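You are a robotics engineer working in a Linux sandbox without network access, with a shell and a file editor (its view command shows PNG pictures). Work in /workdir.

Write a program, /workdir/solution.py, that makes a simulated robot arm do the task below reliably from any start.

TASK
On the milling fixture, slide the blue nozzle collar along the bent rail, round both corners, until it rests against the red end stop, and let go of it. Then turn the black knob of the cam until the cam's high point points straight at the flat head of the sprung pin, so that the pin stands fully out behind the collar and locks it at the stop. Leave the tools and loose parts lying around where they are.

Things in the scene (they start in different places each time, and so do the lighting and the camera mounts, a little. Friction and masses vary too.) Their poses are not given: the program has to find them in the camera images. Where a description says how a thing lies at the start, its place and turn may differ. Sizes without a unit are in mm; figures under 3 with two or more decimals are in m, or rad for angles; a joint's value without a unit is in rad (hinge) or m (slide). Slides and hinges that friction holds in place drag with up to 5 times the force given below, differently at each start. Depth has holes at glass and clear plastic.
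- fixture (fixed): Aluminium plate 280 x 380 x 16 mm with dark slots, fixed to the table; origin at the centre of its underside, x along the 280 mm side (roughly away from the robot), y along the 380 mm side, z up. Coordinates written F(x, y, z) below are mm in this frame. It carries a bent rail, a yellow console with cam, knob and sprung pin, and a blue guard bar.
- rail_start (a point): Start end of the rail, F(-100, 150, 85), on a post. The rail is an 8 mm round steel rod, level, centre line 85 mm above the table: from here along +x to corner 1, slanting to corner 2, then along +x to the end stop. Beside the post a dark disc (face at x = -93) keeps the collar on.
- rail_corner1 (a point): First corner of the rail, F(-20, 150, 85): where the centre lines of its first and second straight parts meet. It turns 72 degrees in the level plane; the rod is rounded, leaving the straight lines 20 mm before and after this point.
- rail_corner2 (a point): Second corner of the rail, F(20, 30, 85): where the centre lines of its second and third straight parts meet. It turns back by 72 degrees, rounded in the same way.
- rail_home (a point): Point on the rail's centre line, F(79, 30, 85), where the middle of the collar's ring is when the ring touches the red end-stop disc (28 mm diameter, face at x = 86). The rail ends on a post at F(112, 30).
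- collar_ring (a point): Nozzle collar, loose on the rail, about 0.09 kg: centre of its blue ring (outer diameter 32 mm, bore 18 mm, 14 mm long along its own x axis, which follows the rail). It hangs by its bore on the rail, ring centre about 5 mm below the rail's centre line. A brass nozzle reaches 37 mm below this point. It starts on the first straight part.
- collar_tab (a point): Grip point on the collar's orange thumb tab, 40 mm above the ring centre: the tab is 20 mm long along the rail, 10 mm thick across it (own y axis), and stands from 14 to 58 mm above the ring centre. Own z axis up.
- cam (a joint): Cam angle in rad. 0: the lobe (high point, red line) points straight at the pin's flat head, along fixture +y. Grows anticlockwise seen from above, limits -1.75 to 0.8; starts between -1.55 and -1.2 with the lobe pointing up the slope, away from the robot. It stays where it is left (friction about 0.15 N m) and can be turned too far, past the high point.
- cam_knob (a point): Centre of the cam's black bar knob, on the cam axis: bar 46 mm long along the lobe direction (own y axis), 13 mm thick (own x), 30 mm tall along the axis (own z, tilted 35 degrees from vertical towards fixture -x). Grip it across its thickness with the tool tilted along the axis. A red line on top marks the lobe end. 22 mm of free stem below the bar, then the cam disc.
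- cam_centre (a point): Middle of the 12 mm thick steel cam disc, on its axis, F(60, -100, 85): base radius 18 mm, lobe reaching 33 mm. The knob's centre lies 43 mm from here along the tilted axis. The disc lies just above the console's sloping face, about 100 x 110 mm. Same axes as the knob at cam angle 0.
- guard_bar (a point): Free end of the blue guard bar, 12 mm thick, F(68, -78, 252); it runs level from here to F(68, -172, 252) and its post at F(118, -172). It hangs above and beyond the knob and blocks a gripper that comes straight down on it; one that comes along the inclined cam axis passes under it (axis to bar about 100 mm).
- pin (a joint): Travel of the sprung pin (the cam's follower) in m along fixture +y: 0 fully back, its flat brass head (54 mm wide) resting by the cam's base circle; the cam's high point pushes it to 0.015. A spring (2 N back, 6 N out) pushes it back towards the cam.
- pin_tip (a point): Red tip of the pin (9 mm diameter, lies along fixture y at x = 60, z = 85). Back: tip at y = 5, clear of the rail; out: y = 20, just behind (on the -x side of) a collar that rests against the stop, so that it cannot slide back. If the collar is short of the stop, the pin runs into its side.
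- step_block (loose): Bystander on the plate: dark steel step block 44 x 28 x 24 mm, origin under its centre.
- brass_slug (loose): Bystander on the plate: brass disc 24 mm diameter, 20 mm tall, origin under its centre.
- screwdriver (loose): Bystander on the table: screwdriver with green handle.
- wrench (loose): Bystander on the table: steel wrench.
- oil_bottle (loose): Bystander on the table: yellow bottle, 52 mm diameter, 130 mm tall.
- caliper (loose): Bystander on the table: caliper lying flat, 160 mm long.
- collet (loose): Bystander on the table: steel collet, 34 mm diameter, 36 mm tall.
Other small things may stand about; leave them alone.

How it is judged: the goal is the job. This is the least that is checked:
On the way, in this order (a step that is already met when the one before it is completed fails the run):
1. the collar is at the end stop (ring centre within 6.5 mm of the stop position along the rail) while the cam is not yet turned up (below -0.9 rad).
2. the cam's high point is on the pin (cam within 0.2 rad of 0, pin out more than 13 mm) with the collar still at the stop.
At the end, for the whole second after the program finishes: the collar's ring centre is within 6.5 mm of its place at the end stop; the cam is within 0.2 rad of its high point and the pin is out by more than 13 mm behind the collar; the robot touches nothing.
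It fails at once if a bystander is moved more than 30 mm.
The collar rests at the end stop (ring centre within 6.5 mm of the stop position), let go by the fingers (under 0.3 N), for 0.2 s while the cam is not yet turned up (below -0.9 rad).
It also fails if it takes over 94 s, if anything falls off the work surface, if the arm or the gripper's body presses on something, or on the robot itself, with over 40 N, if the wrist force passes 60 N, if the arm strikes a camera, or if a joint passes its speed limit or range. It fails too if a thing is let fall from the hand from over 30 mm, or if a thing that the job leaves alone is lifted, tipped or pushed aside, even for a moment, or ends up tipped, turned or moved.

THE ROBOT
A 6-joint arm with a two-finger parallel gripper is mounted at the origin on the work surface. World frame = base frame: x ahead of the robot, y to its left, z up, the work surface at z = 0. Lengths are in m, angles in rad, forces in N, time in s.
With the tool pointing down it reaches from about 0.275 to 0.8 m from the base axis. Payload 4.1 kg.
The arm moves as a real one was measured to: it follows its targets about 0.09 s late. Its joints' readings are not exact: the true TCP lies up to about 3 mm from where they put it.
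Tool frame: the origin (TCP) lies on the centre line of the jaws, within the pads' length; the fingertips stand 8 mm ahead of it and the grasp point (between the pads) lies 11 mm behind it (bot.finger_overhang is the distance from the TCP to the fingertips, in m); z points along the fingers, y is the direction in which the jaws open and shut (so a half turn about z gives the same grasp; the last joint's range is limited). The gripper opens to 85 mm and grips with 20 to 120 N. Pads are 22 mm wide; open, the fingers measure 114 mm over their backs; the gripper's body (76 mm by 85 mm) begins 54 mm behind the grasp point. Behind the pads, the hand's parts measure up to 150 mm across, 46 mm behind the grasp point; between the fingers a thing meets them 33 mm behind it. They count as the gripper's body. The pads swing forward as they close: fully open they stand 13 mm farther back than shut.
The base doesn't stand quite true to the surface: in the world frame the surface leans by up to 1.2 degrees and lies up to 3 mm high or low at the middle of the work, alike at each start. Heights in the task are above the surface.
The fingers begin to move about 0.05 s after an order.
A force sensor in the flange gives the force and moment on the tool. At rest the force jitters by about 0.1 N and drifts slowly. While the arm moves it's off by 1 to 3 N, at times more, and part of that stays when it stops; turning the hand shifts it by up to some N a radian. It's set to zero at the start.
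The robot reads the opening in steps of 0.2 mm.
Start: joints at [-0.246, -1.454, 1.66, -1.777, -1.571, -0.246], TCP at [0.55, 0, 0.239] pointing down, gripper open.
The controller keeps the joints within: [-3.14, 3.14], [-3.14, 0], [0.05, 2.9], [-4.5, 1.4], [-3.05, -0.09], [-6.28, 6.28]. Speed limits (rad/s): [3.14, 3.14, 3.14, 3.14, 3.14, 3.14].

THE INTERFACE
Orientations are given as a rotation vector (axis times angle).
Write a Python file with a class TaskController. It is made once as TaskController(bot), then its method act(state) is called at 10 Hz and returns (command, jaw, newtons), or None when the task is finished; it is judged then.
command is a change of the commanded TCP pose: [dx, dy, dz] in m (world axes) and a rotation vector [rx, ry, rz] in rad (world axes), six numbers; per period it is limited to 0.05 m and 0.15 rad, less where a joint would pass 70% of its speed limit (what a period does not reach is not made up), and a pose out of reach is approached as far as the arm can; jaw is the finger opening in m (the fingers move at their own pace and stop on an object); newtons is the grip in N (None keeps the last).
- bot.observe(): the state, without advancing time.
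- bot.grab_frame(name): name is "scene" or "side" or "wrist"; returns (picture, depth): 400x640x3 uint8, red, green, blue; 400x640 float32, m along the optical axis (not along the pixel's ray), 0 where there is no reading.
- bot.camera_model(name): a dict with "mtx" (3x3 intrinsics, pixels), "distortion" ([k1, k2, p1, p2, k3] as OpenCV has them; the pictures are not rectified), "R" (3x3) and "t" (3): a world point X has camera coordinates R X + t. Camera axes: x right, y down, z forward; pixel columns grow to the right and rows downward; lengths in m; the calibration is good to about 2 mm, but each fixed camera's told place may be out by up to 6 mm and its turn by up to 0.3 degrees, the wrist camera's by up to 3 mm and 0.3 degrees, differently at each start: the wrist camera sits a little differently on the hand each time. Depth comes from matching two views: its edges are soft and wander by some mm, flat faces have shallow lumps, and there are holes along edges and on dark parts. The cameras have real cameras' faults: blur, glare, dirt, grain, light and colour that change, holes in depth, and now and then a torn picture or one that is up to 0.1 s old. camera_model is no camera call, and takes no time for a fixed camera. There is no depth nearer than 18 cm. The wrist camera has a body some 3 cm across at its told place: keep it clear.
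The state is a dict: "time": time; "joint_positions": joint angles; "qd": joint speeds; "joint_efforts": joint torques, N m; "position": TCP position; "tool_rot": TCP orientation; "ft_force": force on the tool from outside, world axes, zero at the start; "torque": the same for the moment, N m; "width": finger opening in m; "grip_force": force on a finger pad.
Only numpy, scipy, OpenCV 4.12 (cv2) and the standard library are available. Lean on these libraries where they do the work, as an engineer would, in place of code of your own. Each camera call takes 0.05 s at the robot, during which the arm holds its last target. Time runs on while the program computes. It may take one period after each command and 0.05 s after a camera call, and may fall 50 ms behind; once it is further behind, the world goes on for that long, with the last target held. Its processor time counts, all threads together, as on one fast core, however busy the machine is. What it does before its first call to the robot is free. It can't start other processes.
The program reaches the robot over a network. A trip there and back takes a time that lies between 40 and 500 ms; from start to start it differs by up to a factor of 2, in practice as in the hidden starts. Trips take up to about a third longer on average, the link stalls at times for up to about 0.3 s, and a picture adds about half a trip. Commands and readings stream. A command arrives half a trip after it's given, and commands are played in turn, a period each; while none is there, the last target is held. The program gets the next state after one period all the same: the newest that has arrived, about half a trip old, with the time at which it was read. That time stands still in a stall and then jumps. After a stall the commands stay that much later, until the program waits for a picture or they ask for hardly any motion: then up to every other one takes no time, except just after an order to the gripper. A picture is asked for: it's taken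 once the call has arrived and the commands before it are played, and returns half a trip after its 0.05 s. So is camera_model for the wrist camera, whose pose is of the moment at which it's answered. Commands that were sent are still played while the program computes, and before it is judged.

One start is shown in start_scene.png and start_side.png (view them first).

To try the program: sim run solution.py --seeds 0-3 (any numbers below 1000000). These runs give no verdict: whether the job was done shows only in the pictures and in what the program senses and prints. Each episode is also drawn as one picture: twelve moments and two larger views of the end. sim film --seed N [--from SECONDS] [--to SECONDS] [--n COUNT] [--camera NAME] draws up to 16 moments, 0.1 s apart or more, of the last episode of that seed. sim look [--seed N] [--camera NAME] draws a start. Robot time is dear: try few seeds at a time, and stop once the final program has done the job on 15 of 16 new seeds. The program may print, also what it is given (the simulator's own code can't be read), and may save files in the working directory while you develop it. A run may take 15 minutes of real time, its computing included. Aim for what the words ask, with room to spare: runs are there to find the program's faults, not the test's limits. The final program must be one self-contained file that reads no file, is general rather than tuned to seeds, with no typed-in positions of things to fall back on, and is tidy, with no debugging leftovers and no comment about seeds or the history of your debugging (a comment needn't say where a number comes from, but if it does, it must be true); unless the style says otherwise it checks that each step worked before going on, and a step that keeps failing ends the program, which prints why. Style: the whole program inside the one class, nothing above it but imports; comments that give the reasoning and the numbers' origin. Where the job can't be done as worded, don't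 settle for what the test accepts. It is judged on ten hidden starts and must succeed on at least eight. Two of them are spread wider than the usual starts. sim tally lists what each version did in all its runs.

View /workdir/start_scene.png

View /workdir/start_side.png

```bash
cd /workdir; ls -la; sim --help; sim run --help; sim look --help; sim film --help; nproc; python3 -c "import sys,scipy,numpy;print(sys.version,scipy.__version__,numpy.__version__)"; python3 -c "import matplotlib"
```

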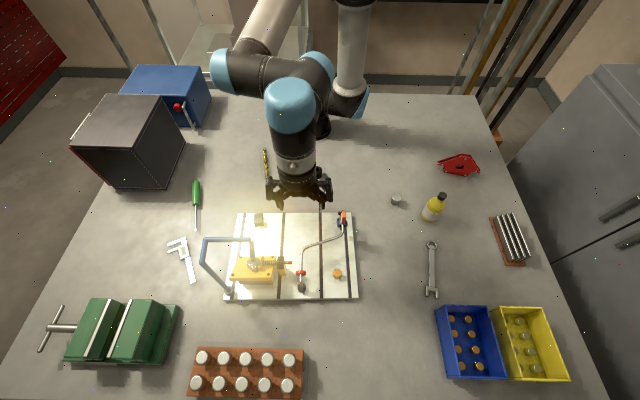

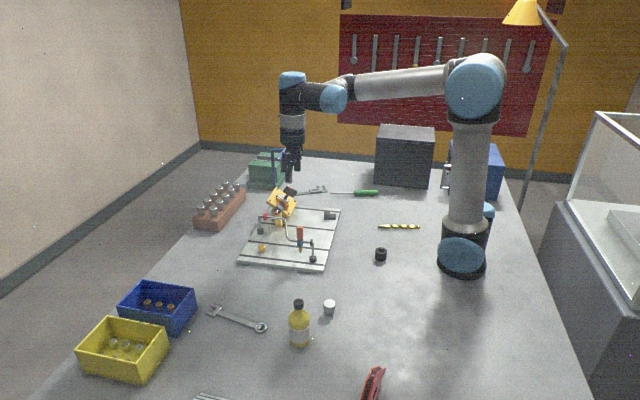

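```text
total 752
drwxr-xr-x  3 agent agent   4096 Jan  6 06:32 .
drwxr-xr-x 23 root  root    4096 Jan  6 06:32 ..
drwxr-xr-x  2 agent agent   4096 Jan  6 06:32 pics
-rw-r--r--  1 agent agent 308104 Jan  1  1970 start_scene.png
-rw-r--r--  1 agent agent 445141 Jan  1  1970 start_side.png
usage: sim [-h] {run,look,film,tally} ...

positional arguments:
  {run,look,film,tally}

options:
  -h, --help            show this help message and exit
usage: sim run [-h] [--seeds SEEDS] [--film] program

positional arguments:
  program

options:
  -h, --help     show this help message and exit
  --seeds SEEDS
  --film
usage: sim look [-h] [--seed SEED] [--camera CAMERA]

options:
  -h, --help       show this help message and exit
  --seed SEED
  --camera CAMERA
usage: sim film [-h] [--seed SEED] [--from START] [--to STOP] [--n N]
                [--camera CAMERA]

options:
  -h, --help       show this help message and exit
  --seed SEED
  --from START
  --to STOP
  --n N
  --camera CAMERA
4
3.13.15 (main, Aug  5 2026, 12:25:43) [GCC 15.3.0] 1.16.1 2.3.5
Traceback (most recent call last):
  File "<string>", line 1, in <module>
    import matplotlib
ModuleNotFoundError: No module named 'matplotlib'
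```

```bash
cd /workdir; mkdir -p dev; cat > dev/probe0.py <<'E'
import numpy as np, pickle, time
class TaskController:
    def __init__(s,bot):
        s.bot=bot; s.n=0
    def act(s,st):
        b=s.bot
        if s.n==0:
            print(st, b.finger_overhang, [a for a in dir(b) if a[0]!='_'])
            d={'st':st}
            for c in('scene','side','wrist'):
                d[c]=(b.grab_frame(c),b.camera_model(c)); print(c,d[c][1],b.observe()['time'])
            pickle.dump(d,open('/workdir/dev/p0_%d.pkl'%(time.time()*10%1e6),'wb'))
        s.n+=1
        print(st['time'])
        if s.n>4: return None
        return np.zeros(6),0.085,None
E
sim run dev/probe0.py --seeds 0-1; ls dev pics; sim look --seed 0 --camera wrist
```

```text
seed 0: ran (2.87 s)
  peaks (forces smoothed over 0.04 s; joint_speed as a share of its limit): {'wrist_N': 0.02, 'joint_speed': 0.0}
  printed:
    {'time': 0.0, 'joint_positions': array([-0.246108, -1.4535  ,  1.660008, -1.777296, -1.5708  , -0.24612 ]), 'qd': array([ 1.97130591e-03, -1.12949773e-03, -3.84260868e-03, -2.13598853e-03,
           -3.20570720e-03, -1.49700555e-05]), 'joint_efforts': array([-3.78955345e-01, -2.76616409e+01, -2.27249991e+01, -2.56294962e+00,
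           -1.90784737e-02,  1.00379123e-02]), 'position': array([5.49979367e-01, 7.16966213e-06, 2.39301858e-01]), 'tool_rot': array([ 3.14159112e+00,  1.88495707e-05, -1.40913052e-05]), 'ft_force': array([0., 0., 0.]), 'torque': array([-5.8513321e-05, -8.2330112e-04,  4.9802341e-04]), 'grip_force': 0.0, 'width': 0.085374} 0.008 ['Unreachable', 'camera_model', 'finger_overhang', 'grab_frame', 'observe']
    scene {'mtx': array([[276.77777778,   0.        , 319.5       ],
           [  0.        , 276.77777778, 199.5       ],
           [  0.        ,   0.        ,   1.        ]]), 'distortion': array([0.0016, 0.    , 0.    , 0.    , 0.    ]), 'R': array([[-0.04996559,  0.99859734,  0.01751566],
           [ 0.84762043,  0.05167402, -0.52808087],
           [-0.52824526, -0.01153924, -0.84901342]]), 't': array([-0.00362938, -0.30771328,  1.19166054])} 0.2
    side {'mtx': array([[392.82,   0.  , 321.86],
           [  0.  , 392.22, 203.25],
           [  0.  ,   0.  ,   1.  ]]), 'distortion': array([-0.05363,  0.0599 ,  0.00045,  0.00134, -0.0205 ]), 'R': array([[-0.96454461, -0.26329538,  0.0181447 ],
           [-0.14593349,  0.47479503, -0.86791307],
           [ 0.21990249, -0.83978879, -0.49638461]]), 't': array([0.45772045, 0.20307595, 1.1976822 ])} 0.5167
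    wrist {'mtx': array([[393.75,   0.  , 322.88],
           [  0.  , 393.2 , 201.4 ],
           [  0.  ,   0.  ,   1.  ]]), 'distortion': array([-0.05506,  0.06144, -0.00035,  0.00123, -0.02112]), 'R': array([[-3.53564931e-04, -9.99999560e-01, -8.68409721e-04],
           [-9.54152836e-01,  7.74227660e-05,  2.99319830e-01],
           [-2.99319631e-01,  9.34424593e-04, -9.54152443e-01]]), 't': array([0.00618098, 0.4863158 , 0.54381281])} 0.9833
    0.0
    1.0667
    1.1917
    1.2833
    1.375
seed 1: ran (3.23 s)
  peaks (forces smoothed over 0.04 s; joint_speed as a share of its limit): {'wrist_N': 0.02, 'joint_speed': 0.0}
  printed:
    {'time': 0.0, 'joint_positions': array([-0.246096, -1.4535  ,  1.659996, -1.777308, -1.5708  , -0.246096]), 'qd': array([-0.00066275,  0.00072733, -0.00328081, -0.00070922,  0.00412405,
            0.0033086 ]), 'joint_efforts': array([-3.73465094e-01, -2.76948404e+01, -2.27124685e+01, -2.55918974e+00,
            8.89862468e-03,  2.34875263e-02]), 'position': array([5.49986480e-01, 1.19826882e-05, 2.39308862e-01]), 'tool_rot': array([ 3.14158527e+00, -4.52177438e-11,  2.24719501e-05]), 'ft_force': array([0., 0., 0.]), 'torque': array([0.00954253, 0.00636132, 0.00359573]), 'grip_force': 0.0, 'width': 0.085374} 0.008 ['Unreachable', 'camera_model', 'finger_overhang', 'grab_frame', 'observe']
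    scene {'mtx': array([[276.77777778,   0.        , 319.5       ],
           [  0.        , 276.77777778, 199.5       ],
           [  0.        ,   0.        ,   1.        ]]), 'distortion': array([0.0016, 0.    , 0.    , 0.    , 0.    ]), 'R': array([[ 0.0225903 ,  0.99958244,  0.01801722],
           [ 0.83608371, -0.00900819, -0.54852793],
           [-0.54813659,  0.02745532, -0.83593809]]), 't': array([-0.04707722, -0.30163528,  1.16668574])} 0.2583
    side {'mtx': array([[392.82,   0.  , 321.86],
           [  0.  , 392.22, 203.25],
           [  0.  ,   0.  ,   1.  ]]), 'distortion': array([-0.05363,  0.0599 ,  0.00045,  0.00134, -0.0205 ]), 'R': array([[-0.97078899, -0.23926131, -0.0179659 ],
           [-0.10535955,  0.49236634, -0.8639877 ],
           [ 0.21556463, -0.83685687, -0.50319228]]), 't': array([0.46508823, 0.17914716, 1.22002402])} 0.6833
    wrist {'mtx': array([[393.75,   0.  , 322.88],
           [  0.  , 393.2 , 201.4 ],
           [  0.  ,   0.  ,   1.  ]]), 'distortion': array([-0.05506,  0.06144, -0.00035,  0.00123, -0.02112]), 'R': array([[-3.53755567e-04, -9.99999560e-01, -8.68411037e-04],
           [-9.54152822e-01,  7.76042270e-05,  2.99319871e-01],
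           [-2.99319672e-01,  9.34482912e-04, -9.54152430e-01]]), 't': array([0.00618269, 0.48631638, 0.54381121])} 1.2917
    0.0
    1.3833
    1.4667
    1.5833
    1.6917
seed 0 drawn, picture: /workdir/pics/film_2_0.png
seed 1 drawn, picture: /workdir/pics/film_2_1.png
2 run
dev:
p0_171704.pkl
p0_171712.pkl
probe0.py

pics:
film_2_0.png
film_2_1.png
picture: /workdir/pics/look_1.png
```

View /workdir/pics/look_1.png

View /workdir/pics/film_2_1.png

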